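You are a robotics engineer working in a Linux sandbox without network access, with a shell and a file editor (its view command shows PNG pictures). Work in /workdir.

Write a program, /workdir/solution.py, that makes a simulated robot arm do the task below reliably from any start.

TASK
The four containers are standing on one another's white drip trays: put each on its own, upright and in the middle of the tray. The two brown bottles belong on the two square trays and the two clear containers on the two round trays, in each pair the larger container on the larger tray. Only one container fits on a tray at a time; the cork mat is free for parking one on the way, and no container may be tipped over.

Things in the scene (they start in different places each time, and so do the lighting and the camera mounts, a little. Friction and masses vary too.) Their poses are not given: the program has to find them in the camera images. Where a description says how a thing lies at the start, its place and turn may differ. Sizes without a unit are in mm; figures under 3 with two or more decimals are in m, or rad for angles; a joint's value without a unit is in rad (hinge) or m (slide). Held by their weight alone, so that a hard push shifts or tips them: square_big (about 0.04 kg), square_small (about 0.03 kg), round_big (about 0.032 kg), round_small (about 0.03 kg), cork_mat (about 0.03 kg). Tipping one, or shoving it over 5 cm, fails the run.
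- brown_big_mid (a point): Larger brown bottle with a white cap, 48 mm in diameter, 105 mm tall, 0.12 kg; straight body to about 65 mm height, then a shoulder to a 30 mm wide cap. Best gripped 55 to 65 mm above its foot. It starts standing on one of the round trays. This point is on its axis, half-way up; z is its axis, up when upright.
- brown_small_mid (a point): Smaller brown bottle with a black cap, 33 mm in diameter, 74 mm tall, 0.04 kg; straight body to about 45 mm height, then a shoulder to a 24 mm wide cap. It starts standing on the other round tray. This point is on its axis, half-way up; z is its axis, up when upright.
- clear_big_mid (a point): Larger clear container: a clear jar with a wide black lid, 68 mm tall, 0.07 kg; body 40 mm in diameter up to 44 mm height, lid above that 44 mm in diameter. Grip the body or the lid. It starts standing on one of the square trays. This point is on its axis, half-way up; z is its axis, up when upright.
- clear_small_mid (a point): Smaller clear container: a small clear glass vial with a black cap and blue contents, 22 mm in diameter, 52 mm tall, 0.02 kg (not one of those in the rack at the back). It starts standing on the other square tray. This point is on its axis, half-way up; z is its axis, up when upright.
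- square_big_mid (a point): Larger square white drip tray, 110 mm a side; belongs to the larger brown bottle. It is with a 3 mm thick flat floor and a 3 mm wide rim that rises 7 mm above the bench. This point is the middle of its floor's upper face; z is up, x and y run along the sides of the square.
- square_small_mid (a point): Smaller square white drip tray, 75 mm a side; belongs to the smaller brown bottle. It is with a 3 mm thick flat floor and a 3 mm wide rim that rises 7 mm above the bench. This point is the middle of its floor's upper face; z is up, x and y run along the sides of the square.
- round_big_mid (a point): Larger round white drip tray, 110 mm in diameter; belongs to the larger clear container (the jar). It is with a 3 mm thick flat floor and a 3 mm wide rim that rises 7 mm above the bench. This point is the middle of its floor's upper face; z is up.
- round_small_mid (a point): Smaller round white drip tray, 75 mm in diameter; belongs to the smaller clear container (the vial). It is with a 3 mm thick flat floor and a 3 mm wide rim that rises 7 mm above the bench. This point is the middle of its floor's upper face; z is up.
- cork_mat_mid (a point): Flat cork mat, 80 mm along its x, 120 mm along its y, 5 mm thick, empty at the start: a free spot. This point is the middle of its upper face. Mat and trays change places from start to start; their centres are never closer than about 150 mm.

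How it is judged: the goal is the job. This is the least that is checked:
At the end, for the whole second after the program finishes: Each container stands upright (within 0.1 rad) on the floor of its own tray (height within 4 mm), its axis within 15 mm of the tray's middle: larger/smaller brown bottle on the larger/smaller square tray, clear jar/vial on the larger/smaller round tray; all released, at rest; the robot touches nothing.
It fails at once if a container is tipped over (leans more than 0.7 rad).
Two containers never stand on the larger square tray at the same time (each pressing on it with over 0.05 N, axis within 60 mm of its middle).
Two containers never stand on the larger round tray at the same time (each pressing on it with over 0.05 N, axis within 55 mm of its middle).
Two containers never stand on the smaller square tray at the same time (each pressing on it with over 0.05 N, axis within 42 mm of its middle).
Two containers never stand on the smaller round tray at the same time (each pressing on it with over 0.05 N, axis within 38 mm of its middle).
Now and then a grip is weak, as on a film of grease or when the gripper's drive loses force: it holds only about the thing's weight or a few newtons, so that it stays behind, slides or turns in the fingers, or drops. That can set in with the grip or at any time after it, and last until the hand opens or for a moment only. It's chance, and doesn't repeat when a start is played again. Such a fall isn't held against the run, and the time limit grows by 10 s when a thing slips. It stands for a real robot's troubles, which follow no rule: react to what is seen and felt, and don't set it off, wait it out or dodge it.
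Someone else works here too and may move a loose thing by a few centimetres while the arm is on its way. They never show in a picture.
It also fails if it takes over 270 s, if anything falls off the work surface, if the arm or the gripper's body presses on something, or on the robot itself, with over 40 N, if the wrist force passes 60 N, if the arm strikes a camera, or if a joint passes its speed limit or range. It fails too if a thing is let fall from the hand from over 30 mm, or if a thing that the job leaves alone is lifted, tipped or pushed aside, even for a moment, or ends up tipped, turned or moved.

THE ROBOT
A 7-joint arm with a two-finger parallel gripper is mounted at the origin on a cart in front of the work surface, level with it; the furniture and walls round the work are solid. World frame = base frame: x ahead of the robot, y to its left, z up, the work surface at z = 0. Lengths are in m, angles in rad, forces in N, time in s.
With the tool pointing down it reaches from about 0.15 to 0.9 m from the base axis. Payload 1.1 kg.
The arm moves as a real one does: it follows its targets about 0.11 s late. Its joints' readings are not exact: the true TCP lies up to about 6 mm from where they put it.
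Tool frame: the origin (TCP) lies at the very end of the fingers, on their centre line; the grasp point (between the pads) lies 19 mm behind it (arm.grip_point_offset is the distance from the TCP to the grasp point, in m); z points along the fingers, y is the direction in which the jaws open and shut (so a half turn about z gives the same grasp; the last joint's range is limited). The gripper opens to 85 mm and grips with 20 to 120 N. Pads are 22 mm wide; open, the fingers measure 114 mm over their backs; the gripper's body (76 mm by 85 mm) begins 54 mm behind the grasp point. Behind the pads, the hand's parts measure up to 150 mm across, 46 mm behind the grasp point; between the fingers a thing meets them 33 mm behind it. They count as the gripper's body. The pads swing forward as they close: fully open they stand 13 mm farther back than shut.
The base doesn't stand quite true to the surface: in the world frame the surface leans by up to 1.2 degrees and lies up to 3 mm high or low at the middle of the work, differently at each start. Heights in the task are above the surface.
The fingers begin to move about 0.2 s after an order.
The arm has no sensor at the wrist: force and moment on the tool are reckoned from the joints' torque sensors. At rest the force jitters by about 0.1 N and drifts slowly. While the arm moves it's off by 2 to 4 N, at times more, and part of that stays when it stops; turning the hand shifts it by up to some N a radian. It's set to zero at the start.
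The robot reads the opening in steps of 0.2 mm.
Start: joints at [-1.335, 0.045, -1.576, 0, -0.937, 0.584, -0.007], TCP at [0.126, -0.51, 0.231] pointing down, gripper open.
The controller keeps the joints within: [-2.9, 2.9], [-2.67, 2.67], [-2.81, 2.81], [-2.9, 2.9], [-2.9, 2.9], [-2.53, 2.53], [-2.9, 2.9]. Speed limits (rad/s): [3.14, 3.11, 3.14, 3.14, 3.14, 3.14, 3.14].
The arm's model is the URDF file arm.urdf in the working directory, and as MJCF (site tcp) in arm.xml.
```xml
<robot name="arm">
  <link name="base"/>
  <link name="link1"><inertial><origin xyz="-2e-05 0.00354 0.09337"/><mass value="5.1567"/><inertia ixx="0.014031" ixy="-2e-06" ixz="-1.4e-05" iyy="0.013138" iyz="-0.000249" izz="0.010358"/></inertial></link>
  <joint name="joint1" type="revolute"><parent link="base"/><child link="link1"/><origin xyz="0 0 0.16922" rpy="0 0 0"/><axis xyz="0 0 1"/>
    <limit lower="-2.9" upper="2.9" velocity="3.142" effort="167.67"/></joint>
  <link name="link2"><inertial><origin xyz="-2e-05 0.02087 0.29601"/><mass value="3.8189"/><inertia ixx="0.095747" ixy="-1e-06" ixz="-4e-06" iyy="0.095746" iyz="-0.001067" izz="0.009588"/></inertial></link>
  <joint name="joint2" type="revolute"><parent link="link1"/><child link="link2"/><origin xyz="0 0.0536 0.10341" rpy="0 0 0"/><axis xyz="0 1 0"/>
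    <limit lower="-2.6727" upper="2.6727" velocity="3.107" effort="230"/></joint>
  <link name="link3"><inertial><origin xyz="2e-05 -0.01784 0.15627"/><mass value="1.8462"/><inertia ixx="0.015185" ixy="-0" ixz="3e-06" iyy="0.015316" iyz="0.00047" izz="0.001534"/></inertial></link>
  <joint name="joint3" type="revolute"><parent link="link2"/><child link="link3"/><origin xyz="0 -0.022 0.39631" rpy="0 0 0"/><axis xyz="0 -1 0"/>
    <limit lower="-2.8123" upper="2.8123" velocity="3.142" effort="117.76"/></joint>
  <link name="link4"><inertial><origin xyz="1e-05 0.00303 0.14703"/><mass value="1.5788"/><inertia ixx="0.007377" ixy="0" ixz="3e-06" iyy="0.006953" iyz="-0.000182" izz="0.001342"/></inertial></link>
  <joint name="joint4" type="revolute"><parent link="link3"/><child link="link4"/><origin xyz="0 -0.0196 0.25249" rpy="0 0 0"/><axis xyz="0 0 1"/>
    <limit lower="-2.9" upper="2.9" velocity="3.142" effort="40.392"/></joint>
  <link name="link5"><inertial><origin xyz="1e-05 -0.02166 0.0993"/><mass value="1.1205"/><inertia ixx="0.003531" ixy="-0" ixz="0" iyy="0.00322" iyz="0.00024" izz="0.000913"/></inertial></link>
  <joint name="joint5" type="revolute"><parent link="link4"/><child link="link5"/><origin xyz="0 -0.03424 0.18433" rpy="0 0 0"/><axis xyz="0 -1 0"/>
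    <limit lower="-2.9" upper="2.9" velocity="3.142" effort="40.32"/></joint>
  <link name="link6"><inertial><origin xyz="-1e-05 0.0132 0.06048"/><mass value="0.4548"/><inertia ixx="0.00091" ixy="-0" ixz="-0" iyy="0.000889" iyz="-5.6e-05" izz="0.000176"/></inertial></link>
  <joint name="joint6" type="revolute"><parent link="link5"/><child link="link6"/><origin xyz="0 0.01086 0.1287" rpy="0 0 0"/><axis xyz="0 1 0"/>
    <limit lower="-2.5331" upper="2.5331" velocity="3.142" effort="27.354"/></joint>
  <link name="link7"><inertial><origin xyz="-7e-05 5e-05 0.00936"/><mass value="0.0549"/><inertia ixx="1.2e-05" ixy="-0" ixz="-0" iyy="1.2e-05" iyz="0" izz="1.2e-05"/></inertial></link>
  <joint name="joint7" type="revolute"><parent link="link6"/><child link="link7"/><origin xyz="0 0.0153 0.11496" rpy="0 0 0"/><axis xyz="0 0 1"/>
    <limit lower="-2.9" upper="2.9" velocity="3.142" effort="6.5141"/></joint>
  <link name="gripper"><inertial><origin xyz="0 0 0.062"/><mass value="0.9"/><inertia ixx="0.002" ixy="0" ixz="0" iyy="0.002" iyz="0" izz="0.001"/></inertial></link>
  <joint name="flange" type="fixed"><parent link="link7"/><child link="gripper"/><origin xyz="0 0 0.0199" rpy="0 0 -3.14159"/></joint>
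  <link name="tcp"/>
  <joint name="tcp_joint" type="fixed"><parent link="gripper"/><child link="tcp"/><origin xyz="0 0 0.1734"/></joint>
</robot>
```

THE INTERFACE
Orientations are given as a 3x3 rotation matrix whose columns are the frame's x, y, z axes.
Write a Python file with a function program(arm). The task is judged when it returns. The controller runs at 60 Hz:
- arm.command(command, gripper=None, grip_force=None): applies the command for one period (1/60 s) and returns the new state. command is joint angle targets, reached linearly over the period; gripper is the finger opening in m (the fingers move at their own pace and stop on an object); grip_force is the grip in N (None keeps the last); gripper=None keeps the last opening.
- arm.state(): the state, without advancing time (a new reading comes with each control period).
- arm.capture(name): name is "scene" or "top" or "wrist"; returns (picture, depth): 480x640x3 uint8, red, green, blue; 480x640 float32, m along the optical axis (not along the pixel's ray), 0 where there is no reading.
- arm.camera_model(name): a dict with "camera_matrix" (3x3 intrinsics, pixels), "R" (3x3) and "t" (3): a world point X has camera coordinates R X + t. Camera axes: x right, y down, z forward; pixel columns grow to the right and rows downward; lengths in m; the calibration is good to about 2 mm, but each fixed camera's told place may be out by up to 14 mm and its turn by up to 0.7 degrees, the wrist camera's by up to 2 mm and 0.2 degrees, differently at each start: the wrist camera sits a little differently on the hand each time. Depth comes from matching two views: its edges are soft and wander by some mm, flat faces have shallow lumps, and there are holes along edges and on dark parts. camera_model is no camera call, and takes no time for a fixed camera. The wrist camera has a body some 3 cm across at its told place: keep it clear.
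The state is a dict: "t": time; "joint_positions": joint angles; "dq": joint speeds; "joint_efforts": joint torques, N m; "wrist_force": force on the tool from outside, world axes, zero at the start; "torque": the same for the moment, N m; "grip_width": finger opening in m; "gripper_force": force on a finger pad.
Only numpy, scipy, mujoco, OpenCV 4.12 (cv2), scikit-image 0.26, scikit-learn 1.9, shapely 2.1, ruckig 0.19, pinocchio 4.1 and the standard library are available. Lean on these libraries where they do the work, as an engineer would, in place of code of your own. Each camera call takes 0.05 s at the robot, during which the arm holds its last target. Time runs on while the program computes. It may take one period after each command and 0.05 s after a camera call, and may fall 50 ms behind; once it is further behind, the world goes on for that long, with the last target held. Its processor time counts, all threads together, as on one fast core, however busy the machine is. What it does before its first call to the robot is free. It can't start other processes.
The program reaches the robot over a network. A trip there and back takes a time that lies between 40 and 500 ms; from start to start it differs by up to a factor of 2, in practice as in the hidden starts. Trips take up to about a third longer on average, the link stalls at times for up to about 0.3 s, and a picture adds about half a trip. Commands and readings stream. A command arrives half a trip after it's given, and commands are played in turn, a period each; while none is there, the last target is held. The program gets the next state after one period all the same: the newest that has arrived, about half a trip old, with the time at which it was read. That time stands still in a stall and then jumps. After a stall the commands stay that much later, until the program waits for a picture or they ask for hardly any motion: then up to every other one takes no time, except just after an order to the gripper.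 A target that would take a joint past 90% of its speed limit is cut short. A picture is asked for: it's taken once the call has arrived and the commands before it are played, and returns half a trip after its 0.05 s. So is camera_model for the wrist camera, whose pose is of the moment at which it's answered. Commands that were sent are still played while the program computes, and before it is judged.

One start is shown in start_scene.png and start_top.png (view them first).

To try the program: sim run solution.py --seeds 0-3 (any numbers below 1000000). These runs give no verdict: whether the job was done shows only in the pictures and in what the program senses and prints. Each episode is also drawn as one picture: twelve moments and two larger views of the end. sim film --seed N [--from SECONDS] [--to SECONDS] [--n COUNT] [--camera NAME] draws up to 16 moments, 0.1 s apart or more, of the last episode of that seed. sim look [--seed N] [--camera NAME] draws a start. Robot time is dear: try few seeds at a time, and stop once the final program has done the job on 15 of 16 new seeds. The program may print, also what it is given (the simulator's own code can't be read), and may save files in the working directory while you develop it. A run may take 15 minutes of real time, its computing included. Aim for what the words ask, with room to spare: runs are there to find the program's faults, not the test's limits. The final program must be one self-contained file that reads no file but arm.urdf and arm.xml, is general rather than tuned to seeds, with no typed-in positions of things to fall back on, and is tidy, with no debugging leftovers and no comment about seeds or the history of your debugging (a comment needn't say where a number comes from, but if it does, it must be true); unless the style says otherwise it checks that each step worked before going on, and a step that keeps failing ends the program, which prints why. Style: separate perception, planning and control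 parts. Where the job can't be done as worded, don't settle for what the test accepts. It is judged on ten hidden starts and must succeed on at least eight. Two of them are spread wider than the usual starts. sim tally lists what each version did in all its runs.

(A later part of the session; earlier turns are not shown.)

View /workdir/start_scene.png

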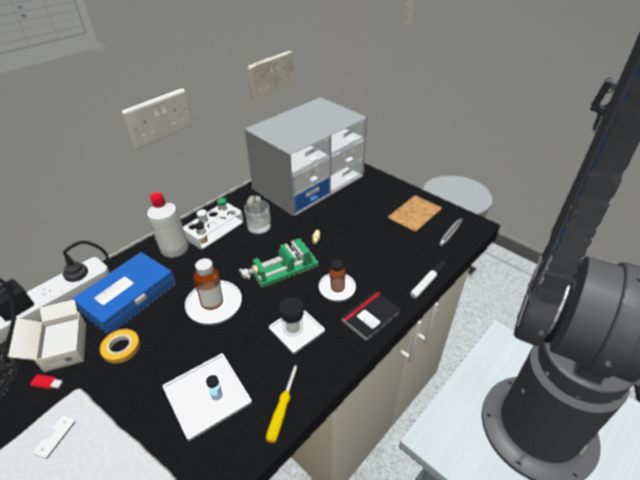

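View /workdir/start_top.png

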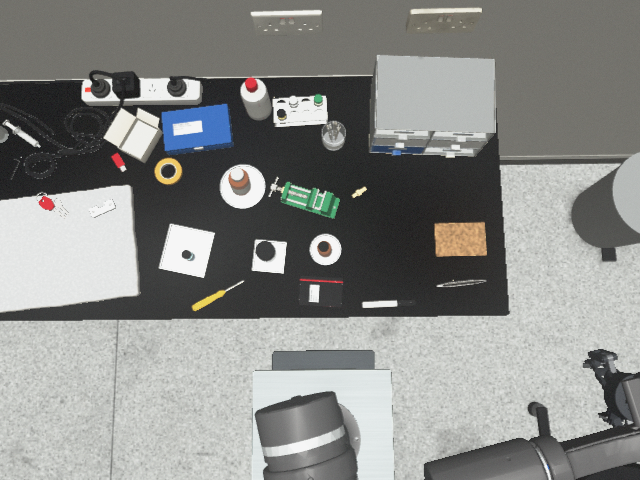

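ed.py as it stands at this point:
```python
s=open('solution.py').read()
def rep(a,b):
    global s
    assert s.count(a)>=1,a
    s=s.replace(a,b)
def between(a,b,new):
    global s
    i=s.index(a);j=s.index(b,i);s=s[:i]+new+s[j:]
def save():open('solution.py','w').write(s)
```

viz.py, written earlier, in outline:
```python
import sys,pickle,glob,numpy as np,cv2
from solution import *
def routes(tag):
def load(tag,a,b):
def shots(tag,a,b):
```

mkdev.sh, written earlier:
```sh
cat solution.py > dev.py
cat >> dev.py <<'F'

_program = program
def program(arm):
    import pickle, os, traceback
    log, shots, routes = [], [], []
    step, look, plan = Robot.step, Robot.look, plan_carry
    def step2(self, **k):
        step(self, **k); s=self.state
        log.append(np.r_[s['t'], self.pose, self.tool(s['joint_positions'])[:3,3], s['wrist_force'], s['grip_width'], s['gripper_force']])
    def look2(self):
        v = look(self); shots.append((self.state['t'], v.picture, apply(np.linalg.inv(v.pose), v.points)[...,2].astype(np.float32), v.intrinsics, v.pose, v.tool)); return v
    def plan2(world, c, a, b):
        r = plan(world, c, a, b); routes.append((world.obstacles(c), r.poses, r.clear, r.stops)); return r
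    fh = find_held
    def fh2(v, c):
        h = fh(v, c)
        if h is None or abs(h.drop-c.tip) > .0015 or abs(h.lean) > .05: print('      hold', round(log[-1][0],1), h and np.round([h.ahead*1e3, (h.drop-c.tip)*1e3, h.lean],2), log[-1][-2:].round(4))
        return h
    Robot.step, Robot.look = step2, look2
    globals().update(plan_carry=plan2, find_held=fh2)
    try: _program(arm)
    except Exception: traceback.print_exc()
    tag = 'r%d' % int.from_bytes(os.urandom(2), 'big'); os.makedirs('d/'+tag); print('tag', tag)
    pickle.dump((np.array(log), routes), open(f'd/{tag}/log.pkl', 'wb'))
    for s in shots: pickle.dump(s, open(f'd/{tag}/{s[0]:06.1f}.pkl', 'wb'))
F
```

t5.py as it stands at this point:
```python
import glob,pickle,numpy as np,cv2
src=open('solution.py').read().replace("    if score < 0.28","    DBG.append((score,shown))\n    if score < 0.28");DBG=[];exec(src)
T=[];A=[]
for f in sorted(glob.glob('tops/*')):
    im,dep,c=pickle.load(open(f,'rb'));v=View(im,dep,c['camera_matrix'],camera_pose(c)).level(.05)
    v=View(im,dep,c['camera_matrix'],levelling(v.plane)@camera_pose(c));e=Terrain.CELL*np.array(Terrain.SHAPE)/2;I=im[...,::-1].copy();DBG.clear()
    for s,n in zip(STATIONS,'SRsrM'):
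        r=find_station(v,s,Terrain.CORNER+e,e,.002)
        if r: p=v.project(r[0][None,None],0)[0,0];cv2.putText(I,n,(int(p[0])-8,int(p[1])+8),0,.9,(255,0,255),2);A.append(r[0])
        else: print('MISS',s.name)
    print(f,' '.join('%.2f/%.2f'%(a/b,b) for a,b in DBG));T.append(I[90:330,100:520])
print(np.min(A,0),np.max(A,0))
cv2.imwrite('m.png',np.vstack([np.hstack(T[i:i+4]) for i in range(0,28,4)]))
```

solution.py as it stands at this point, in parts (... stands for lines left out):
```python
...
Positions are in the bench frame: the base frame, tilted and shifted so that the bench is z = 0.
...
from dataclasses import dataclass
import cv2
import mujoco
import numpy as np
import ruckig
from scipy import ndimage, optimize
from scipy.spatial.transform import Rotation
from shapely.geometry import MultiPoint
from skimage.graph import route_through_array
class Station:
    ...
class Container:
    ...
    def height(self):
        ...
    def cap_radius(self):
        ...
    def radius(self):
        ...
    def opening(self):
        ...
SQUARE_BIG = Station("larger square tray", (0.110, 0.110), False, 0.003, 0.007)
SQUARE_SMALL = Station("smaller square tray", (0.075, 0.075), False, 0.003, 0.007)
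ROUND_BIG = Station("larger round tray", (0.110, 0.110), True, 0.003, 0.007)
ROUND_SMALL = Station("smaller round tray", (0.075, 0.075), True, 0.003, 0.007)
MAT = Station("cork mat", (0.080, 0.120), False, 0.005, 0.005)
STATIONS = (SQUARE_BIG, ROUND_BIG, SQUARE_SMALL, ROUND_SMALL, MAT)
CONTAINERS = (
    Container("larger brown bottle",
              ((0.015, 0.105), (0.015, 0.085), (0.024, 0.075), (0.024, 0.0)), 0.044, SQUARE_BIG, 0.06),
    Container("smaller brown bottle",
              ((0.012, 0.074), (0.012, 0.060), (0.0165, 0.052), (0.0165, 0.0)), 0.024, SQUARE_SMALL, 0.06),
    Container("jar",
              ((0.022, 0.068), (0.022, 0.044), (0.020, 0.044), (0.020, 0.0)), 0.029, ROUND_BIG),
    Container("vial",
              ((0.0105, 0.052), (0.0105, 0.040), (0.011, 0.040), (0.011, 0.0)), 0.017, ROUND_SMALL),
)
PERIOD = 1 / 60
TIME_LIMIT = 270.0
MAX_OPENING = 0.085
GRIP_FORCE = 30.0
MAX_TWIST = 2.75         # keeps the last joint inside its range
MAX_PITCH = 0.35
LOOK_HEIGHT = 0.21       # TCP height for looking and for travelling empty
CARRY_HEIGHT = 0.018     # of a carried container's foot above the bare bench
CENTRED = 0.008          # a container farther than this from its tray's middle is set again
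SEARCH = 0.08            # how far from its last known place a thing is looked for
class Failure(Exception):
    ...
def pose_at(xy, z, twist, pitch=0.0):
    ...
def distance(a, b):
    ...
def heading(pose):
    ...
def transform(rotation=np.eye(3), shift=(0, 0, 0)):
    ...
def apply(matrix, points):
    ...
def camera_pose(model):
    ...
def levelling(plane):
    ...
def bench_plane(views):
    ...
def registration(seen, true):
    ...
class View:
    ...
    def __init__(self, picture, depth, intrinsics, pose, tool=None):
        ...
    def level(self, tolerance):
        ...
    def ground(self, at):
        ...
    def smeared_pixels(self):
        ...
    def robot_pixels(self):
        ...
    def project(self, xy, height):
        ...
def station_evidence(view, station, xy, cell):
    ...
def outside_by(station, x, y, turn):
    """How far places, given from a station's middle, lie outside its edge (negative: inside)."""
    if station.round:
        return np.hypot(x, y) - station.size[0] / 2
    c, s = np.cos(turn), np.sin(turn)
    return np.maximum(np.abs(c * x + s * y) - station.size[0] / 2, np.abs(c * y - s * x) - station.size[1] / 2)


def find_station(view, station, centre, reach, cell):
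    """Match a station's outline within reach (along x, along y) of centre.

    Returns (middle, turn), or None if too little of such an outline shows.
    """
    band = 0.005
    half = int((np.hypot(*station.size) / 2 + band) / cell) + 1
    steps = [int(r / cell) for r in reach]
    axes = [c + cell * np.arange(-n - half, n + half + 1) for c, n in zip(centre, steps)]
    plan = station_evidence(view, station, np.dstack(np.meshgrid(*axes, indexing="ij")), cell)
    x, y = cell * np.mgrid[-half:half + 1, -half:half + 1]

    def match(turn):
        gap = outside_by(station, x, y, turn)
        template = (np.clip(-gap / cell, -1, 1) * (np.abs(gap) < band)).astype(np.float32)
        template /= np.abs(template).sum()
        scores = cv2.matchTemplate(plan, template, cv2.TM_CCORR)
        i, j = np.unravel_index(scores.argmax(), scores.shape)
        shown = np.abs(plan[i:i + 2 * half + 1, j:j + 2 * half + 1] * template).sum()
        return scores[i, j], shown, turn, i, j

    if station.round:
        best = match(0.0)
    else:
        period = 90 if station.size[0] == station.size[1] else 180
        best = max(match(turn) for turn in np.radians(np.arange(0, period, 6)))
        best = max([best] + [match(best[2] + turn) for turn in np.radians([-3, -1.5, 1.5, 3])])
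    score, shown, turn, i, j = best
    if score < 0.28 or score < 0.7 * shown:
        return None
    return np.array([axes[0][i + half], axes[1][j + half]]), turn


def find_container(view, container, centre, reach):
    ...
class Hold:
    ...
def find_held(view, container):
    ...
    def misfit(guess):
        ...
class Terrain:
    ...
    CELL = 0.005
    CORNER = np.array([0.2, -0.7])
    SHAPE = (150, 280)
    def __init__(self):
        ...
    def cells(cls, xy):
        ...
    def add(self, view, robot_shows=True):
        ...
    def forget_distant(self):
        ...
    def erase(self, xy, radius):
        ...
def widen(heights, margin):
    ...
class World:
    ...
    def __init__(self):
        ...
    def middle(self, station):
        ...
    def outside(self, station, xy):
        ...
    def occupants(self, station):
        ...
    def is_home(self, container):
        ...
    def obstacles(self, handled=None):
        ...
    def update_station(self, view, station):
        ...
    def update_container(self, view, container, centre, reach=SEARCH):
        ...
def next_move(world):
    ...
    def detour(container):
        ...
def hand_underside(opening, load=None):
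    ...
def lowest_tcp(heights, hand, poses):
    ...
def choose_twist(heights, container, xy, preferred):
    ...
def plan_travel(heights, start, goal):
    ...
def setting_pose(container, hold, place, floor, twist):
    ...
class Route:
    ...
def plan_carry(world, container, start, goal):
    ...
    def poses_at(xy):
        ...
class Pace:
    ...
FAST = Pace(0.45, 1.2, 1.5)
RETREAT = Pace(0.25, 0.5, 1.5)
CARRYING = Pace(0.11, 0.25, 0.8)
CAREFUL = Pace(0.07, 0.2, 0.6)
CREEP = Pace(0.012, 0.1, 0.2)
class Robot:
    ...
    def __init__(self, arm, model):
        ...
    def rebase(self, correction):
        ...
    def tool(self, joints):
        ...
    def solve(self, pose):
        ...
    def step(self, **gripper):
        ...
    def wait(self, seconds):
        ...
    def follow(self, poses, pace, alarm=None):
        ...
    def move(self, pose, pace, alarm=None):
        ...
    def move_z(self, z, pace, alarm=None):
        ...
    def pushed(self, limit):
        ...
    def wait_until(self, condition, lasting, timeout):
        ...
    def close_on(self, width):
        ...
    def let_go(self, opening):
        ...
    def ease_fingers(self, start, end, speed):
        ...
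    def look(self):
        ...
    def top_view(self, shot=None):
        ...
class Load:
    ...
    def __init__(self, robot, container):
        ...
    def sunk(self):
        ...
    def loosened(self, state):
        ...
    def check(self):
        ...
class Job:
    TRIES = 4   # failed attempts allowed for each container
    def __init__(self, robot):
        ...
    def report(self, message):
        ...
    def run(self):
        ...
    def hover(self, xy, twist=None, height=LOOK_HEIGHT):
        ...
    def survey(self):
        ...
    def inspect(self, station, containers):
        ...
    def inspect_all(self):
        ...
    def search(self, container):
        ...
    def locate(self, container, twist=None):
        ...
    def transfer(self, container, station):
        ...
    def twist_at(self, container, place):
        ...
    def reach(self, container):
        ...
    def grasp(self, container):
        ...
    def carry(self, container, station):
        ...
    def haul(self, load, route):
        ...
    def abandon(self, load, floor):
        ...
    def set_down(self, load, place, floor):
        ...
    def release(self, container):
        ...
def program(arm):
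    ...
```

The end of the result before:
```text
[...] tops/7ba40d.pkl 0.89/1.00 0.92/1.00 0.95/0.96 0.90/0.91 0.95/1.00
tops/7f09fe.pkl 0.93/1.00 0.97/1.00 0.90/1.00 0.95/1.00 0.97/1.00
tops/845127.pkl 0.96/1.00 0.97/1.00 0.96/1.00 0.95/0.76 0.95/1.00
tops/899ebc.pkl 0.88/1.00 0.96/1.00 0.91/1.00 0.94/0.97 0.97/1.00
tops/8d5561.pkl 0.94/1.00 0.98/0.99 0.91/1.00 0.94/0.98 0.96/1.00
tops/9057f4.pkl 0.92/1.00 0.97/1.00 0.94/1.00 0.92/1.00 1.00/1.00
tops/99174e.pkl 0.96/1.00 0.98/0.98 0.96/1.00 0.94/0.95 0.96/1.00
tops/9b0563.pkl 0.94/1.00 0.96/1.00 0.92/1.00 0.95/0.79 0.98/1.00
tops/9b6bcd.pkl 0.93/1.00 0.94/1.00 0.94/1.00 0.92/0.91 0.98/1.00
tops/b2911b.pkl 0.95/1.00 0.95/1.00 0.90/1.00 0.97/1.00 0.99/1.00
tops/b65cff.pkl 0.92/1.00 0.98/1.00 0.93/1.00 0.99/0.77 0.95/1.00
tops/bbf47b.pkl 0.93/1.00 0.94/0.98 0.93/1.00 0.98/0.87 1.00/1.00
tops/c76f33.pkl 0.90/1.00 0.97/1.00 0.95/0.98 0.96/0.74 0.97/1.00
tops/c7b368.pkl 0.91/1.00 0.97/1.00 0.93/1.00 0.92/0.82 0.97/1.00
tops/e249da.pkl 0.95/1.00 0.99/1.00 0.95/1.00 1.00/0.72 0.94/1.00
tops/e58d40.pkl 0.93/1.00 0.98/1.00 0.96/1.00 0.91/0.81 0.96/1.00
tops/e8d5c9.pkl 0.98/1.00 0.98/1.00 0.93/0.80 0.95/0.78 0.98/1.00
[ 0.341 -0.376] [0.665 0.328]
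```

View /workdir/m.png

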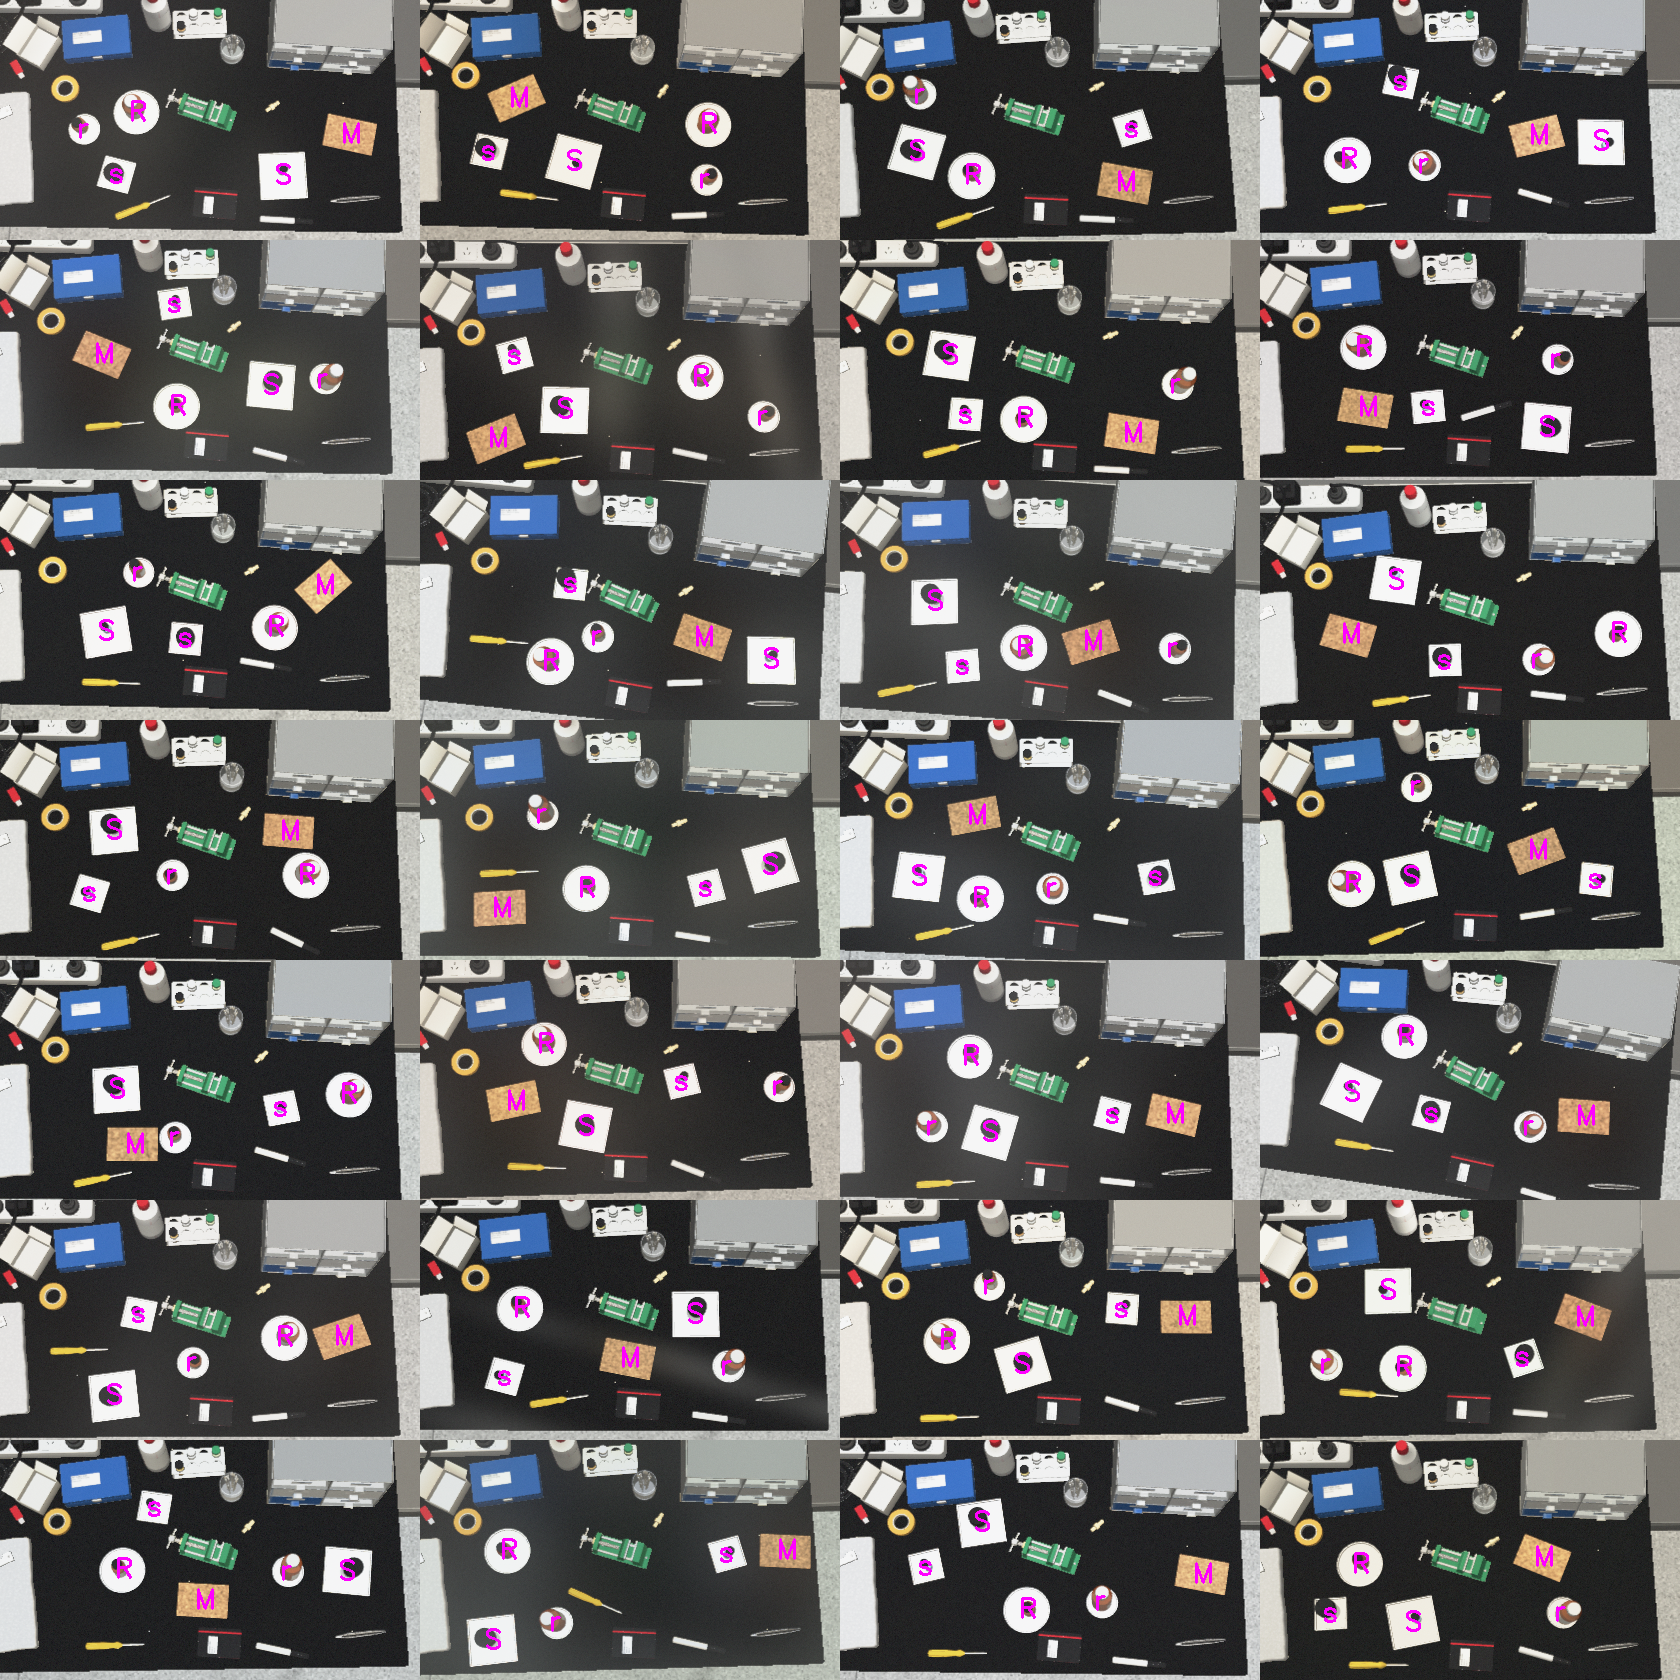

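```bash
cd /workdir; python - <<'E'
from ed import *
between("        scores = cv2.matchTemplate(plan","    if station.round:\n        best",'''        scores = cv2.matchTemplate(plan, template, cv2.TM_CCORR)
        shown = cv2.matchTemplate(np.abs(plan), np.abs(template), cv2.TM_CCORR)
        merit = scores - 0.5 * shown    # a hidden stretch of outline costs less than a wrong one
        i, j = np.unravel_index(merit.argmax(), merit.shape)
        return merit[i, j], turn, scores[i, j], shown[i, j], i, j

''')
rep("match(best[2] + turn)","match(best[1] + turn)")
rep("    score, shown, turn, i, j = best","    _, turn, score, shown, i, j = best")
save()
E
python t5.py | grep -c MISS; cat > t6.py <<'E'
from viz import *
src=open('solution.py').read().replace("    if score < 0.28","    DBG.append((score,shown))\n    if score < 0.28");DBG=[];exec(src)
for tag in sys.argv[1:]:
  o=[]
  for t,v in load(tag,0,999):
    for s,n in zip(STATIONS,'SRsrM'):
        r=find_station(v,s,v.tool[:2,3],(.03,.03),.001)
        a,b=DBG[-1]
        if r or a>.6*b>0.1:o.append('%s%s%.2f/%.2f'%('' if r else '!',n,a/b,b))
  print(tag,' '.join(o))
E
python t6.py r41141 r34548 r6032
python - <<'E'
s=open('mkdev.sh').read()
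s=s.replace("    Robot.step, Robot.look =","""    us, uc = World.update_station, World.update_container
    def us2(self, v, st):
        a = self.middle(st); r = us(self, v, st); d = distance(a, self.middle(st))
        if (d > .008 and log[-1][0] > 14) or not r: print('      station', round(log[-1][0],1), st.name, r, round(d*1e3))
        return r
    def uc2(self, v, c, *k):
        a = self.containers.get(c); r = uc(self, v, c, *k)
        if a is not None and (r is None or distance(a, self.containers[c]) > .008): print('      container', round(log[-1][0],1), c.name, r, round(distance(a, self.containers[c])*1e3))
        return r
    World.update_station, World.update_container = us2, uc2
    Robot.step, Robot.look =""").replace("> .0015 or","> .0025 or")
open('mkdev.sh','w').write(s)
E
sh mkdev.sh; sim run dev.py --seeds 9,10,20-25 | grep -v -e '->' -e drawn -e printed
```

```text
0
r41141 M0.99/1.00 M0.98/1.00
r34548 R0.92/1.00 r0.97/0.95 S0.89/1.00 !s0.65/0.75 s0.92/1.00 M0.98/1.00 R0.95/1.00 R0.96/0.87 R0.99/0.64 !s0.72/0.25 !s0.76/0.22 !s0.84/0.20 M0.97/0.69 M0.98/0.90 S0.90/1.00 !s0.65/0.75 S0.87/0.92 !s0.66/0.77 S0.91/0.67 !s0.69/0.71 !r0.67/0.52 !s0.72/0.28 !s0.85/0.21 R0.96/0.66 !s0.61/0.55 R0.94/1.00 M0.98/0.89 M0.98/0.85 !s0.91/0.18 M0.97/0.69 S0.93/0.67 s0.73/0.67 r0.72/0.56 S0.90/1.00 !s0.69/0.73 s0.92/1.00 s0.92/0.96 s0.93/0.72 M0.98/0.70 M0.98/1.00 r0.97/0.99 r0.98/0.84 r0.98/0.65 !S0.63/0.59 s0.93/0.65 s0.93/1.00 M0.98/1.00 M0.97/0.94 M0.97/0.70 r0.98/0.69 r0.97/1.00 r0.98/1.00 R0.93/1.00 S0.90/1.00 !s0.68/0.72 s0.92/1.00
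r6032 M0.98/1.00 s0.92/1.00 R0.98/0.92 S0.94/0.99 !s0.65/0.73 r0.97/0.96 r0.98/0.98 r0.99/0.86 r0.99/0.64 !s0.80/0.27 !s0.80/0.27 M0.97/0.69 M0.99/1.00 s0.92/1.00 s0.95/0.95 s0.95/0.73 r0.98/0.69 r0.99/1.00 M0.97/1.00 M0.96/0.99 !s0.78/0.29 M0.96/0.69 s0.96/0.68 s0.91/1.00 S0.94/0.99 !s0.65/0.74 S0.94/0.96 !s0.64/0.74 S0.94/0.65 !s0.62/0.68 !r0.68/0.52 !s0.79/0.22 !s0.84/0.20 !s0.91/0.17 M0.97/0.67 M0.98/0.98 R0.99/0.96 R0.99/0.83 R0.99/0.68 S0.95/0.67 !s0.65/0.75 !r0.68/0.57 S0.94/1.00 !s0.68/0.72 M0.98/0.98 M0.96/0.88 !s0.83/0.22 M0.96/0.67 R1.00/0.66 !r0.64/0.53 R0.98/1.00 R0.99/1.00 S0.96/0.99 !s0.68/0.71 r0.99/1.00 s0.91/1.00
seed 9: ran (124.81 s, 4.24 s of it while the program computed)
  peaks (forces smoothed over 0.04 s; joint_speed as a share of its limit): {'wrist_N': 11.71, 'joint_speed': 0.4}
      31.6 s  larger brown bottle stands 1.2 mm from the middle of the cork mat
      54.6 s  vial stands 2.1 mm from the middle of the smaller round tray
      74.4 s  smaller brown bottle stands 3.5 mm from the middle of the smaller square tray
      93.1 s  jar stands 0.8 mm from the middle of the larger round tray
     116.8 s  larger brown bottle stands 1.5 mm from the middle of the larger square tray
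     122.9 s  done: every container stands in the middle of its own tray
    force dips []
    tag r18159
seed 10: ran (182.42 s, 5.12 s of it while the program computed)
  peaks (forces smoothed over 0.04 s; joint_speed as a share of its limit): {'wrist_N': 12.13, 'joint_speed': 0.4}
      31.9 s  jar stands 1.1 mm from the middle of the cork mat
      52.8 s  larger brown bottle stands 2.1 mm from the middle of the larger square tray
      65.8 s  jar: the grip is weak
      83.4 s  jar stands 1.2 mm from the middle of the larger round tray
      98.2 s  smaller brown bottle: the grip loosened (it sank -1 mm and leans 0.05 rad)
     125.2 s  smaller brown bottle stands 1.0 mm from the middle of the cork mat
     146.2 s  vial stands 0.8 mm from the middle of the smaller round tray
     172.7 s  smaller brown bottle stands 0.7 mm from the middle of the smaller square tray
     180.4 s  done: every container stands in the middle of its own tray
    force dips [60.2, 91.7]
    tag r48565
seed 20: ran (161.33 s, 5.02 s of it while the program computed)
  peaks (forces smoothed over 0.04 s; joint_speed as a share of its limit): {'wrist_N': 17.76, 'joint_speed': 0.35}
      35.7 s  smaller brown bottle stands 1.0 mm from the middle of the cork mat
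      56.3 s  jar stands 1.0 mm from the middle of the larger round tray
      77.3 s  smaller brown bottle stands 3.4 mm from the middle of the smaller square tray
     104.6 s  larger brown bottle stands 5.0 mm from the middle of the cork mat
     125.5 s  vial stands 1.4 mm from the middle of the smaller round tray
     151.9 s  larger brown bottle stands 5.3 mm from the middle of the larger square tray
     159.3 s  done: every container stands in the middle of its own tray
    force dips [64.2]
    tag r57447
seed 21: ran (134.31 s, 4.52 s of it while the program computed)
  peaks (forces smoothed over 0.04 s; joint_speed as a share of its limit): {'wrist_N': 16.68, 'joint_speed': 0.36}
      36.3 s  smaller brown bottle stands 2.3 mm from the middle of the cork mat
      54.3 s  jar stands 1.9 mm from the middle of the larger round tray
      71.0 s  larger brown bottle stands 2.6 mm from the middle of the larger square tray
      88.0 s  vial: the grip loosened (it sank 0 mm and leans -0.00 rad)
     105.2 s  smaller brown bottle stands 1.9 mm from the middle of the smaller square tray
     126.2 s  vial stands 1.8 mm from the middle of the smaller round tray
     132.4 s  done: every container stands in the middle of its own tray
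    force dips [80.8]
    tag r28027
seed 22: ran (156.96 s, 4.86 s of it while the program computed)
  peaks (forces smoothed over 0.04 s; joint_speed as a share of its limit): {'wrist_N': 16.35, 'joint_speed': 0.32}
      39.1 s  larger brown bottle stands 2.1 mm from the middle of the cork mat
      66.1 s  jar stands 0.6 mm from the middle of the larger round tray
      85.1 s  larger brown bottle stands 2.9 mm from the middle of the larger square tray
     103.0 s  smaller brown bottle stands 2.7 mm from the middle of the cork mat
     124.1 s  vial stands 2.4 mm from the middle of the smaller round tray
     147.4 s  smaller brown bottle stands 2.7 mm from the middle of the smaller square tray
     154.8 s  done: every container stands in the middle of its own tray
    force dips []
    tag r27329
seed 23: ran (123.58 s, 3.92 s of it while the program computed)
  peaks (forces smoothed over 0.04 s; joint_speed as a share of its limit): {'wrist_N': 14.09, 'joint_speed': 0.35}
      27.2 s  jar stands 2.9 mm from the middle of the cork mat
      51.5 s  smaller brown bottle stands 0.1 mm from the middle of the smaller square tray
      71.1 s  vial stands 0.6 mm from the middle of the smaller round tray
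      90.8 s  larger brown bottle stands 1.9 mm from the middle of the larger square tray
     115.4 s  jar stands 0.6 mm from the middle of the larger round tray
     121.6 s  done: every container stands in the middle of its own tray
    force dips []
    tag r47936
seed 24: ran (118.96 s, 4.24 s of it while the program computed)
  peaks (forces smoothed over 0.04 s; joint_speed as a share of its limit): {'wrist_N': 19.02, 'joint_speed': 0.33}
      30.4 s  vial stands 1.6 mm from the middle of the cork mat
      49.2 s  smaller brown bottle stands 2.4 mm from the middle of the smaller square tray
      73.4 s  jar stands 1.6 mm from the middle of the larger round tray
      91.2 s  larger brown bottle stands 5.1 mm from the middle of the larger square tray
     110.5 s  vial stands 1.8 mm from the middle of the smaller round tray
     117.0 s  done: every container stands in the middle of its own tray
    force dips []
    tag r20285
seed 25: ran (116.36 s, 4.19 s of it while the program computed)
  peaks (forces smoothed over 0.04 s; joint_speed as a share of its limit): {'wrist_N': 16.15, 'joint_speed': 0.41}
      29.6 s  smaller brown bottle stands 0.5 mm from the middle of the cork mat
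      48.9 s  jar stands 0.9 mm from the middle of the larger round tray
      66.1 s  larger brown bottle stands 2.6 mm from the middle of the larger square tray
      88.8 s  vial stands 1.1 mm from the middle of the smaller round tray
     108.3 s  smaller brown bottle stands 1.6 mm from the middle of the smaller square tray
     114.5 s  done: every container stands in the middle of its own tray
    force dips []
    tag r40555
8 run
```

```bash
cd /workdir; python viz.py "trace('r48565',91.2,96,10),print(),trace('r28027',80.4,85,10),print(),trace('r57447',63.9,65,4),print(),trace('r48565',59.5,63,10)" | cut -d' ' -f1,2- | sed 's/cmd.*act//'
sed -i 's/score < 0.7 \* shown/score < 0.77 * shown/' solution.py
cat > mkfault.sh <<'E'
sh mkdev.sh; cp dev.py fault.py; cat >> fault.py <<'F'

_p2 = program
def program(arm):
    rng = np.random.default_rng()
    st = dict(n=0, due=None, carries=0)
    haul, step, reach = Job.haul, Robot.step, Job.reach
    def haul2(self, load, route):
        st['carries'] += 1
        if st['carries'] in (1, 3, 5):
            st.update(n=0, due=int(rng.uniform(.1, .8) * len(route.poses) * .002 / .1 * 60), w=load.width, dur=int(rng.choice([9, 16, 40])))
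        r = haul(self, load, route); st['due'] = None if st['due'] is None or st['n'] < st['due'] or st['n'] > st['due'] + st['dur'] else st['due']; return r
    def step2(self, **k):
        if k: st['due'] = None
        if st['due'] is not None:
            st['n'] += 1
            if st['n'] == st['due']: k = dict(gripper=st['w'] + .003); print('      INJECT drop', round(self.state['t'], 1), st['dur'], self.pose.round(3))
            if st['n'] == st['due'] + st['dur']: k = dict(gripper=0.); st['due'] = None
        step(self, **k)
    tr = Job.transfer
    def tr2(self, c, s):
        if rng.random() < .5:
            a = rng.uniform(0, 6.3); d = .04 * np.array([np.cos(a), np.sin(a)])
            if rng.random() < .5: self.world.containers[c] = self.world.containers[c] + d; print('      INJECT container belief')
            else: self.world.stations[s] = (self.world.middle(s) + d, self.world.stations[s][1]); print('      INJECT station belief')
        return tr(self, c, s)
    Job.haul, Robot.step, Job.transfer = haul2, step2, tr2
    _p2(arm)
F
E
sh mkfault.sh; sim run fault.py --seeds 26-29 | grep -v -e drawn -e printed
```

```text
91.22  [ 507.  -370.2   26.6] F [-0.6 -0.   1.1] w 36.8 f 0.0
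91.38  [ 507.  -370.3   26.7] F [-1.  -1.1  4.6] w 32.8 f 7.8
91.53  [ 507.1 -370.4   26.8] F [-1.6  0.2 11.3] w 31.9 f 28.7
91.70  [ 507.  -370.3   26.6] F [-0.5 -0.3  1. ] w 32.3 f 9.6
91.88  [ 506.9 -370.2   26.5] F [-0.2 -0.1  1.3] w 32.6 f 1.8
92.05  [ 506.9 -370.2   26.5] F [-0.3 -0.2  1.4] w 32.4 f 4.1
92.81  [ 506.1 -369.9   26.4] F [ 0.1 -0.9  1. ] w 32.4 f 4.1
92.97  [ 506.1 -369.8   26.3] F [-0.1 -0.9  0.8] w 32.4 f 4.2
93.15  [ 506.  -369.8   26.3] F [-0.1 -0.9  1. ] w 32.4 f 4.2
93.32  [ 506.  -369.8   26.3] F [-0.7 -1.1  1.3] w 32.4 f 4.2
93.47  [ 506.  -369.8   27.6] F [-0.6 -0.5 -0.9] w 32.4 f 3.8
93.65  [ 506.5 -370.1   29.1] F [-0.5 -1.8 -0.2] w 32.4 f 4.1
93.82  [ 506.3 -370.    28.9] F [-0.1 -1.9  0.2] w 32.4 f 4.0
93.96  [ 506.  -369.7   27.9] F [ 0.2 -1.8  1.1] w 32.3 f 4.3
94.16  [ 506.  -369.8   27.5] F [-1.  -1.1  0.7] w 32.3 f 4.4
94.33  [ 506.1 -369.8   27.4] F [-0.8 -0.7  0.6] w 32.3 f 4.4
94.49  [ 506.2 -369.9   27.4] F [-1.3  0.2  7.9] w 31.6 f 30.3
94.66  [ 506.  -369.7   26.8] F [ 0.1 -0.8  0.4] w 32.9 f 0.1
94.83  [ 505.6 -369.5   25.9] F [-0.  -0.9  0.8] w 34.3 f 0.0
94.98  [ 505.6 -369.5   25.8] F [-0.1 -0.8  0.2] w 35.4 f 0.0
95.15  [ 505.6 -369.5   25.8] F [-0.1 -0.8  0.3] w 36.8 f 0.0
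95.33  [ 505.6 -369.5   25.8] F [-0.1 -0.7  0.2] w 38.3 f 0.0
95.48  [ 505.6 -369.5   25.8] F [ 0.1 -0.7  0.3] w 38.5 f 0.0
95.65  [ 505.6 -369.5   25.8] F [ 0.2 -0.6  0.3] w 46.7 f 0.0
95.82  [ 505.6 -369.5   25.8] F [ 0.2 -0.4  0.2] w 70.2 f 0.0
95.99  [ 505.6 -369.5   25.8] F [ 0.  -0.5 -0. ] w 71.1 f 0.0

80.42  [ 472.5 -114.8   36.4] F [ 1.1  0.7 -0.1] w 20.7 f 29.3
80.58  [471.1 -96.1  36. ] F [1.4 0.3 0. ] w 20.7 f 29.3
80.75  [467.2 -78.4  35.4] F [ 0.4 -0.   0.7] w 20.7 f 29.3
80.91  [459.6 -62.8  35.1] F [ 0.6  0.  -0.2] w 21.3 f 9.5
81.08  [453.9 -45.7  35.4] F [-0.8 -0.7 -0.6] w 21.3 f 9.1
81.25  [452.8 -26.7  35.3] F [ 0.3  0.5 -0.8] w 21.3 f 9.1
81.42  [453.3 -12.   35.4] F [ 1.3 -1.3  0.1] w 21.3 f 9.1
81.58  [454.   -4.5  35.9] F [ 0.8  1.  -0.6] w 21.3 f 9.1
82.14  [455.5  -3.2  36.8] F [0.3 0.  0.3] w 21.3 f 9.1
82.31  [455.6  -3.2  36.8] F [0.6 0.1 0. ] w 21.3 f 9.1
82.47  [455.7  -3.2  36.8] F [ 0.1  0.8 -0.1] w 21.3 f 9.1
82.63  [456.8  -3.1  36.8] F [1.3 0.9 0.1] w 21.3 f 9.1
82.79  [456.9  -3.1  36.7] F [0.6 1.3 0.2] w 21.3 f 9.1
82.97  [458.9  -3.   34.7] F [0.8 1.2 0.5] w 21.3 f 9.1
83.14  [458.   -2.9  26.4] F [ 0.3 -0.3  0.8] w 21.3 f 9.1
83.31  [456.6  -2.8  20.8] F [0.9 0.9 0.4] w 21.3 f 9.1
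83.47  [456.9  -2.8  20.3] F [-0.1  0.6  0.4] w 21.3 f 9.1
83.63  [457.2  -2.8  19.5] F [-0.8 -0.2  0.9] w 21.3 f 9.1
83.81  [456.7  -2.8  17.6] F [-0.5  0.2  0. ] w 21.3 f 9.1
83.97  [456.8  -2.8  17.4] F [-0.3  0.6  0. ] w 21.3 f 9.1
84.13  [456.8  -2.8  17.4] F [-0.4  0.5 -0. ] w 21.3 f 9.1
84.30  [456.8  -2.8  17.4] F [-0.6  0.4 -0.1] w 20.5 f 33.6
84.47  [456.8  -2.8  17.4] F [-0.6  0.5 -0.1] w 21.7 f 2.2
84.63  [456.8  -2.8  17.4] F [-0.5  0.3  0.1] w 23.0 f 0.0
84.80  [456.8  -2.8  17.4] F [-0.4  0.4 -0. ] w 24.4 f 0.0
84.97  [456.8  -2.8  17.4] F [-0.3  0.4  0. ] w 25.7 f 0.0

63.91  [ 536.5 -276.6   27.8] F [-2.5 -0.5  4.7] w 31.9 f 9.3
63.97  [ 536.5 -276.7   27.9] F [-2.5  0.4  9.9] w 31.1 f 28.7
64.03  [ 536.5 -276.7   27.9] F [-2.7  0.8 10.1] w 31.1 f 28.6
64.09  [ 536.5 -276.7   27.7] F [-1.4  0.2  2.3] w 30.4 f 37.6
64.17  [ 536.4 -276.7   27.7] F [-1.4 -0.3  0.5] w 31.1 f 12.6
64.22  [ 536.4 -276.7   27.7] F [-1.7 -0.6  0.8] w 31.4 f 3.9
64.30  [ 536.4 -276.7   27.7] F [-1.3 -0.7  1. ] w 31.4 f 3.3
64.37  [ 536.4 -276.7   27.7] F [-1.5 -0.6  0.9] w 31.4 f 3.3
64.43  [ 536.4 -276.7   27.7] F [-1.5 -0.6  0.9] w 31.4 f 3.2
64.49  [ 536.4 -276.7   27.7] F [-1.3 -0.5  0.9] w 31.4 f 3.2
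64.57  [ 536.4 -276.7   27.7] F [-1.4 -0.5  0.8] w 31.4 f 3.2
64.62  [ 536.4 -276.7   27.7] F [-1.5 -0.5  0.8] w 31.4 f 3.2
64.70  [ 536.5 -276.7   27.7] F [-1.6 -0.6  2.1] w 30.6 f 32.3
64.78  [ 536.5 -276.7   27.7] F [-1.5 -0.2  2.2] w 30.6 f 32.3
64.83  [ 536.5 -276.7   27.7] F [-1.5  0.   2.3] w 30.6 f 32.3
64.88  [ 536.4 -276.7   27.7] F [-1.5 -0.1  2.1] w 30.6 f 32.3
64.97  [ 536.4 -276.7   27.7] F [-1.5 -0.1  2.2] w 30.6 f 32.3

59.51  [486.5 264.1  33.1] F [ 1.  -1.4  0.8] w 54.9 f 0.0
59.66  [486.5 264.1  33.1] F [ 1.  -1.3  1.1] w 50.9 f 0.0
59.84  [486.5 264.1  33.1] F [ 1.1 -1.5  0.9] w 46.2 f 0.0
60.00  [486.6 264.2  33.3] F [ 0.5 -3.2  9.3] w 42.7 f 28.1
60.17  [486.6 264.2  33.1] F [ 1.2 -1.7  0.6] w 42.7 f 29.9
60.33  [486.4 264.1  33. ] F [ 1.  -1.5  0.1] w 43.3 f 2.3
60.51  [486.4 264.1  33. ] F [ 1.1 -1.4 -0.1] w 43.3 f 2.2
60.67  [486.4 264.1  33. ] F [ 1.1 -1.4 -0. ] w 43.3 f 2.2
60.83  [486.4 264.1  33. ] F [ 1.  -1.3 -0.1] w 43.3 f 2.2
61.01  [486.5 264.1  33. ] F [ 1.  -1.4 -0.1] w 43.3 f 2.2
61.15  [486.4 264.1  33. ] F [ 1.1 -1.3 -0.2] w 43.3 f 2.2
61.33  [486.4 264.1  33. ] F [ 1.2 -1.4 -0.1] w 43.3 f 2.2
61.50  [486.4 264.1  33. ] F [ 1.1 -1.4 -0.1] w 43.3 f 2.2
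61.67  [486.4 264.1  33. ] F [ 1.1 -1.5 -0.1] w 43.3 f 2.2
61.83  [486.4 264.1  33. ] F [ 1.1 -1.5 -0.2] w 43.3 f 2.2
62.00  [486.4 264.1  33. ] F [ 1.2 -1.6 -0.1] w 43.3 f 2.2
62.17  [486.6 264.1  33.1] F [ 1.3 -2.5  5.6] w 42.7 f 30.6
62.33  [486.6 264.1  33.1] F [ 1.2 -2.6  5. ] w 42.7 f 30.6
62.51  [486.5 264.1  33. ] F [ 0.5 -2.   0. ] w 44.2 f 0.0
62.67  [486.5 264.1  33. ] F [ 0.5 -2.1  0.2] w 45.4 f 0.0
62.82  [486.5 264.1  33. ] F [ 0.7 -2.2  0.2] w 46.7 f 0.0
62.98  [486.5 264.1  33. ] F [ 0.9 -2.2  0. ] w 47.9 f 0.0
seed 26: ran (213.32 s, 6.8 s of it while the program computed)
  peaks (forces smoothed over 0.04 s; joint_speed as a share of its limit): {'wrist_N': 27.05, 'joint_speed': 0.39}
      11.9 s  larger brown bottle -> cork mat
          INJECT drop 22.5 9 [ 0.493 -0.197  0.063  0.001  0.   ]
          hold 24.0 [-1.58 11.57  0.  ] [ 0.0462 30.9293]
          hold 26.0 [-1.26 11.6  -0.  ] [ 0.0462 30.6925]
      33.0 s  larger brown bottle stands 0.8 mm from the middle of the cork mat
      33.0 s  jar -> larger round tray
      58.2 s  jar stands 0.6 mm from the middle of the larger round tray
      58.2 s  larger brown bottle -> larger square tray
          INJECT station belief
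          INJECT drop 72.5 9 [ 0.396 -0.092  0.062  0.001  0.   ]
          hold 73.8 [ 2.18 16.52 -0.  ] [ 0.0449 30.6137]
      80.5 s  larger brown bottle: the grip loosened (it sank 17 mm and leans -0.00 rad)
      80.5 s  larger brown bottle -> larger square tray
          station 95.6 larger square tray True 43
      96.3 s  the larger square tray is not where it was; following it
          INJECT drop 96.6 9 [0.318 0.23  0.062 0.625 0.   ]
          hold 99.0 [-6.94 16.55  0.14] [ 0.0455 33.6796]
          hold 100.0 [-1.61 17.32  0.06] [ 0.0455 30.4017]
          container 106.3 larger brown bottle 0.0030506423698149587 12
     107.0 s  larger brown bottle stands 11.8 mm from the middle of the larger square tray
     107.0 s  larger brown bottle: it was not set down in the middle
     107.0 s  larger brown bottle -> larger square tray
     124.1 s  larger brown bottle stands 1.4 mm from the middle of the larger square tray
     124.1 s  smaller brown bottle -> cork mat
          INJECT container belief
          container 125.4 smaller brown bottle 0.0023731014481411855 43
     149.3 s  smaller brown bottle stands 1.8 mm from the middle of the cork mat
     149.3 s  vial -> smaller round tray
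          INJECT station belief
          station 164.7 smaller round tray True 43
     165.4 s  the smaller round tray is not where it was; following it
     173.8 s  vial stands 0.9 mm from the middle of the smaller round tray
     173.8 s  smaller brown bottle -> smaller square tray
     203.5 s  smaller brown bottle stands 3.3 mm from the middle of the smaller square tray
     211.2 s  done: every container stands in the middle of its own tray
    force dips [23.2, 73.2, 97.3]
    tag r46270
seed 27: ran (4.17 s, 0.42 s of it while the program computed)
  peaks (forces smoothed over 0.04 s; joint_speed as a share of its limit): {'wrist_N': 5.16, 'joint_speed': 0.78}
       2.2 s  stopped: the hand cannot reach [ 0.126 -0.509  0.561 -0.     0.   ]
    force dips []
    tag r58562
seed 28: ran (114.47 s, 3.59 s of it while the program computed)
  peaks (forces smoothed over 0.04 s; joint_speed as a share of its limit): {'wrist_N': 14.35, 'joint_speed': 0.4}
      11.3 s  smaller brown bottle -> cork mat
          INJECT station belief
          INJECT drop 22.4 9 [0.432 0.021 0.042 0.001 0.   ]
          hold 23.8 [-2.27 18.77  0.02] [ 0.0307 29.9711]
          station 29.2 cork mat True 41
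      29.8 s  smaller brown bottle: the grip loosened (it sank 19 mm and leans 0.02 rad)
      29.8 s  jar -> larger round tray
      48.4 s  jar stands 1.5 mm from the middle of the larger round tray
      48.4 s  larger brown bottle -> larger square tray
          INJECT drop 58.6 40 [0.544 0.293 0.065 0.001 0.   ]
          container 64.1 larger brown bottle 0.004455237390733742 46
      64.7 s  larger brown bottle: it slipped out of the fingers
      64.7 s  larger brown bottle -> larger square tray
          hold 72.8 [ 9.25 -2.8  -0.21] [ 0.0475 30.1743]
      80.6 s  larger brown bottle: the grip loosened (it sank -3 mm and leans -0.21 rad)
      80.6 s  larger brown bottle -> larger square tray
          INJECT container belief
          container 81.6 larger brown bottle 0.0035688576230369063 37
          hold 89.1 [ 8.56 -2.23 -0.19] [ 0.0484 29.6845]
      96.8 s  larger brown bottle: the grip loosened (it sank -2 mm and leans -0.19 rad)
      96.8 s  larger brown bottle -> larger square tray
          hold 104.7 [ 7.71 -1.85 -0.17] [ 0.0479 29.8295]
     112.3 s  larger brown bottle: the grip loosened (it sank -2 mm and leans -0.17 rad)
     112.3 s  stopped: moving the larger brown bottle keeps failing: the grip loosened (it sank -2 mm and leans -0.17 rad)
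    force dips [22.9]
    tag r48406
seed 29: ran (179.53 s, 5.42 s of it while the program computed)
  peaks (forces smoothed over 0.04 s; joint_speed as a share of its limit): {'wrist_N': 14.8, 'joint_speed': 0.39}
      11.2 s  vial -> cork mat
          INJECT container belief
          container 12.8 vial 0.0029726277825989464 39
      26.3 s  vial: the grip loosened (it sank -1 mm and leans -0.00 rad)
      26.3 s  vial -> cork mat
          INJECT container belief
          container 27.2 vial 0.0029959649446466355 40
          INJECT drop 36.5 40 [ 0.492  0.09   0.035 -0.625  0.   ]
          hold 37.7 [-2.83 17.79  0.04] [2.07000e-02 2.81783e+01]
      44.3 s  vial: the grip loosened (it sank 18 mm and leans 0.04 rad)
      44.3 s  smaller brown bottle -> smaller square tray
      56.6 s  smaller brown bottle: the grip is weak
      56.6 s  smaller brown bottle -> smaller square tray
          INJECT container belief
          container 57.4 smaller brown bottle 0.00212422013600765 40
      73.9 s  smaller brown bottle stands 2.6 mm from the middle of the smaller square tray
      73.9 s  jar -> larger round tray
          INJECT drop 83.0 40 [ 0.562  0.245  0.047 -0.625  0.   ]
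          station 88.4 larger square tray True 19
          container 88.4 jar 0.0030756776493260293 50
      88.9 s  jar: it slipped out of the fingers
      88.9 s  jar -> larger round tray
     108.1 s  jar stands 1.0 mm from the middle of the larger round tray
     108.1 s  larger brown bottle -> larger square tray
          INJECT drop 121.8 9 [ 0.612 -0.012  0.062 -0.625  0.   ]
          hold 123.2 [-1.61 16.64  0.04] [ 0.0457 31.346 ]
     128.9 s  larger brown bottle: the grip loosened (it sank 17 mm and leans 0.04 rad)
     128.9 s  larger brown bottle -> larger square tray
     147.7 s  larger brown bottle stands 2.9 mm from the middle of the larger square tray
     147.7 s  vial -> smaller round tray
          INJECT container belief
          container 149.2 vial -0.0001425476668470354 43
     170.7 s  vial stands 1.3 mm from the middle of the smaller round tray
     177.5 s  done: every container stands in the middle of its own tray
    force dips [19.6, 37.7, 51.1, 122.3]
    tag r60813
4 run
```

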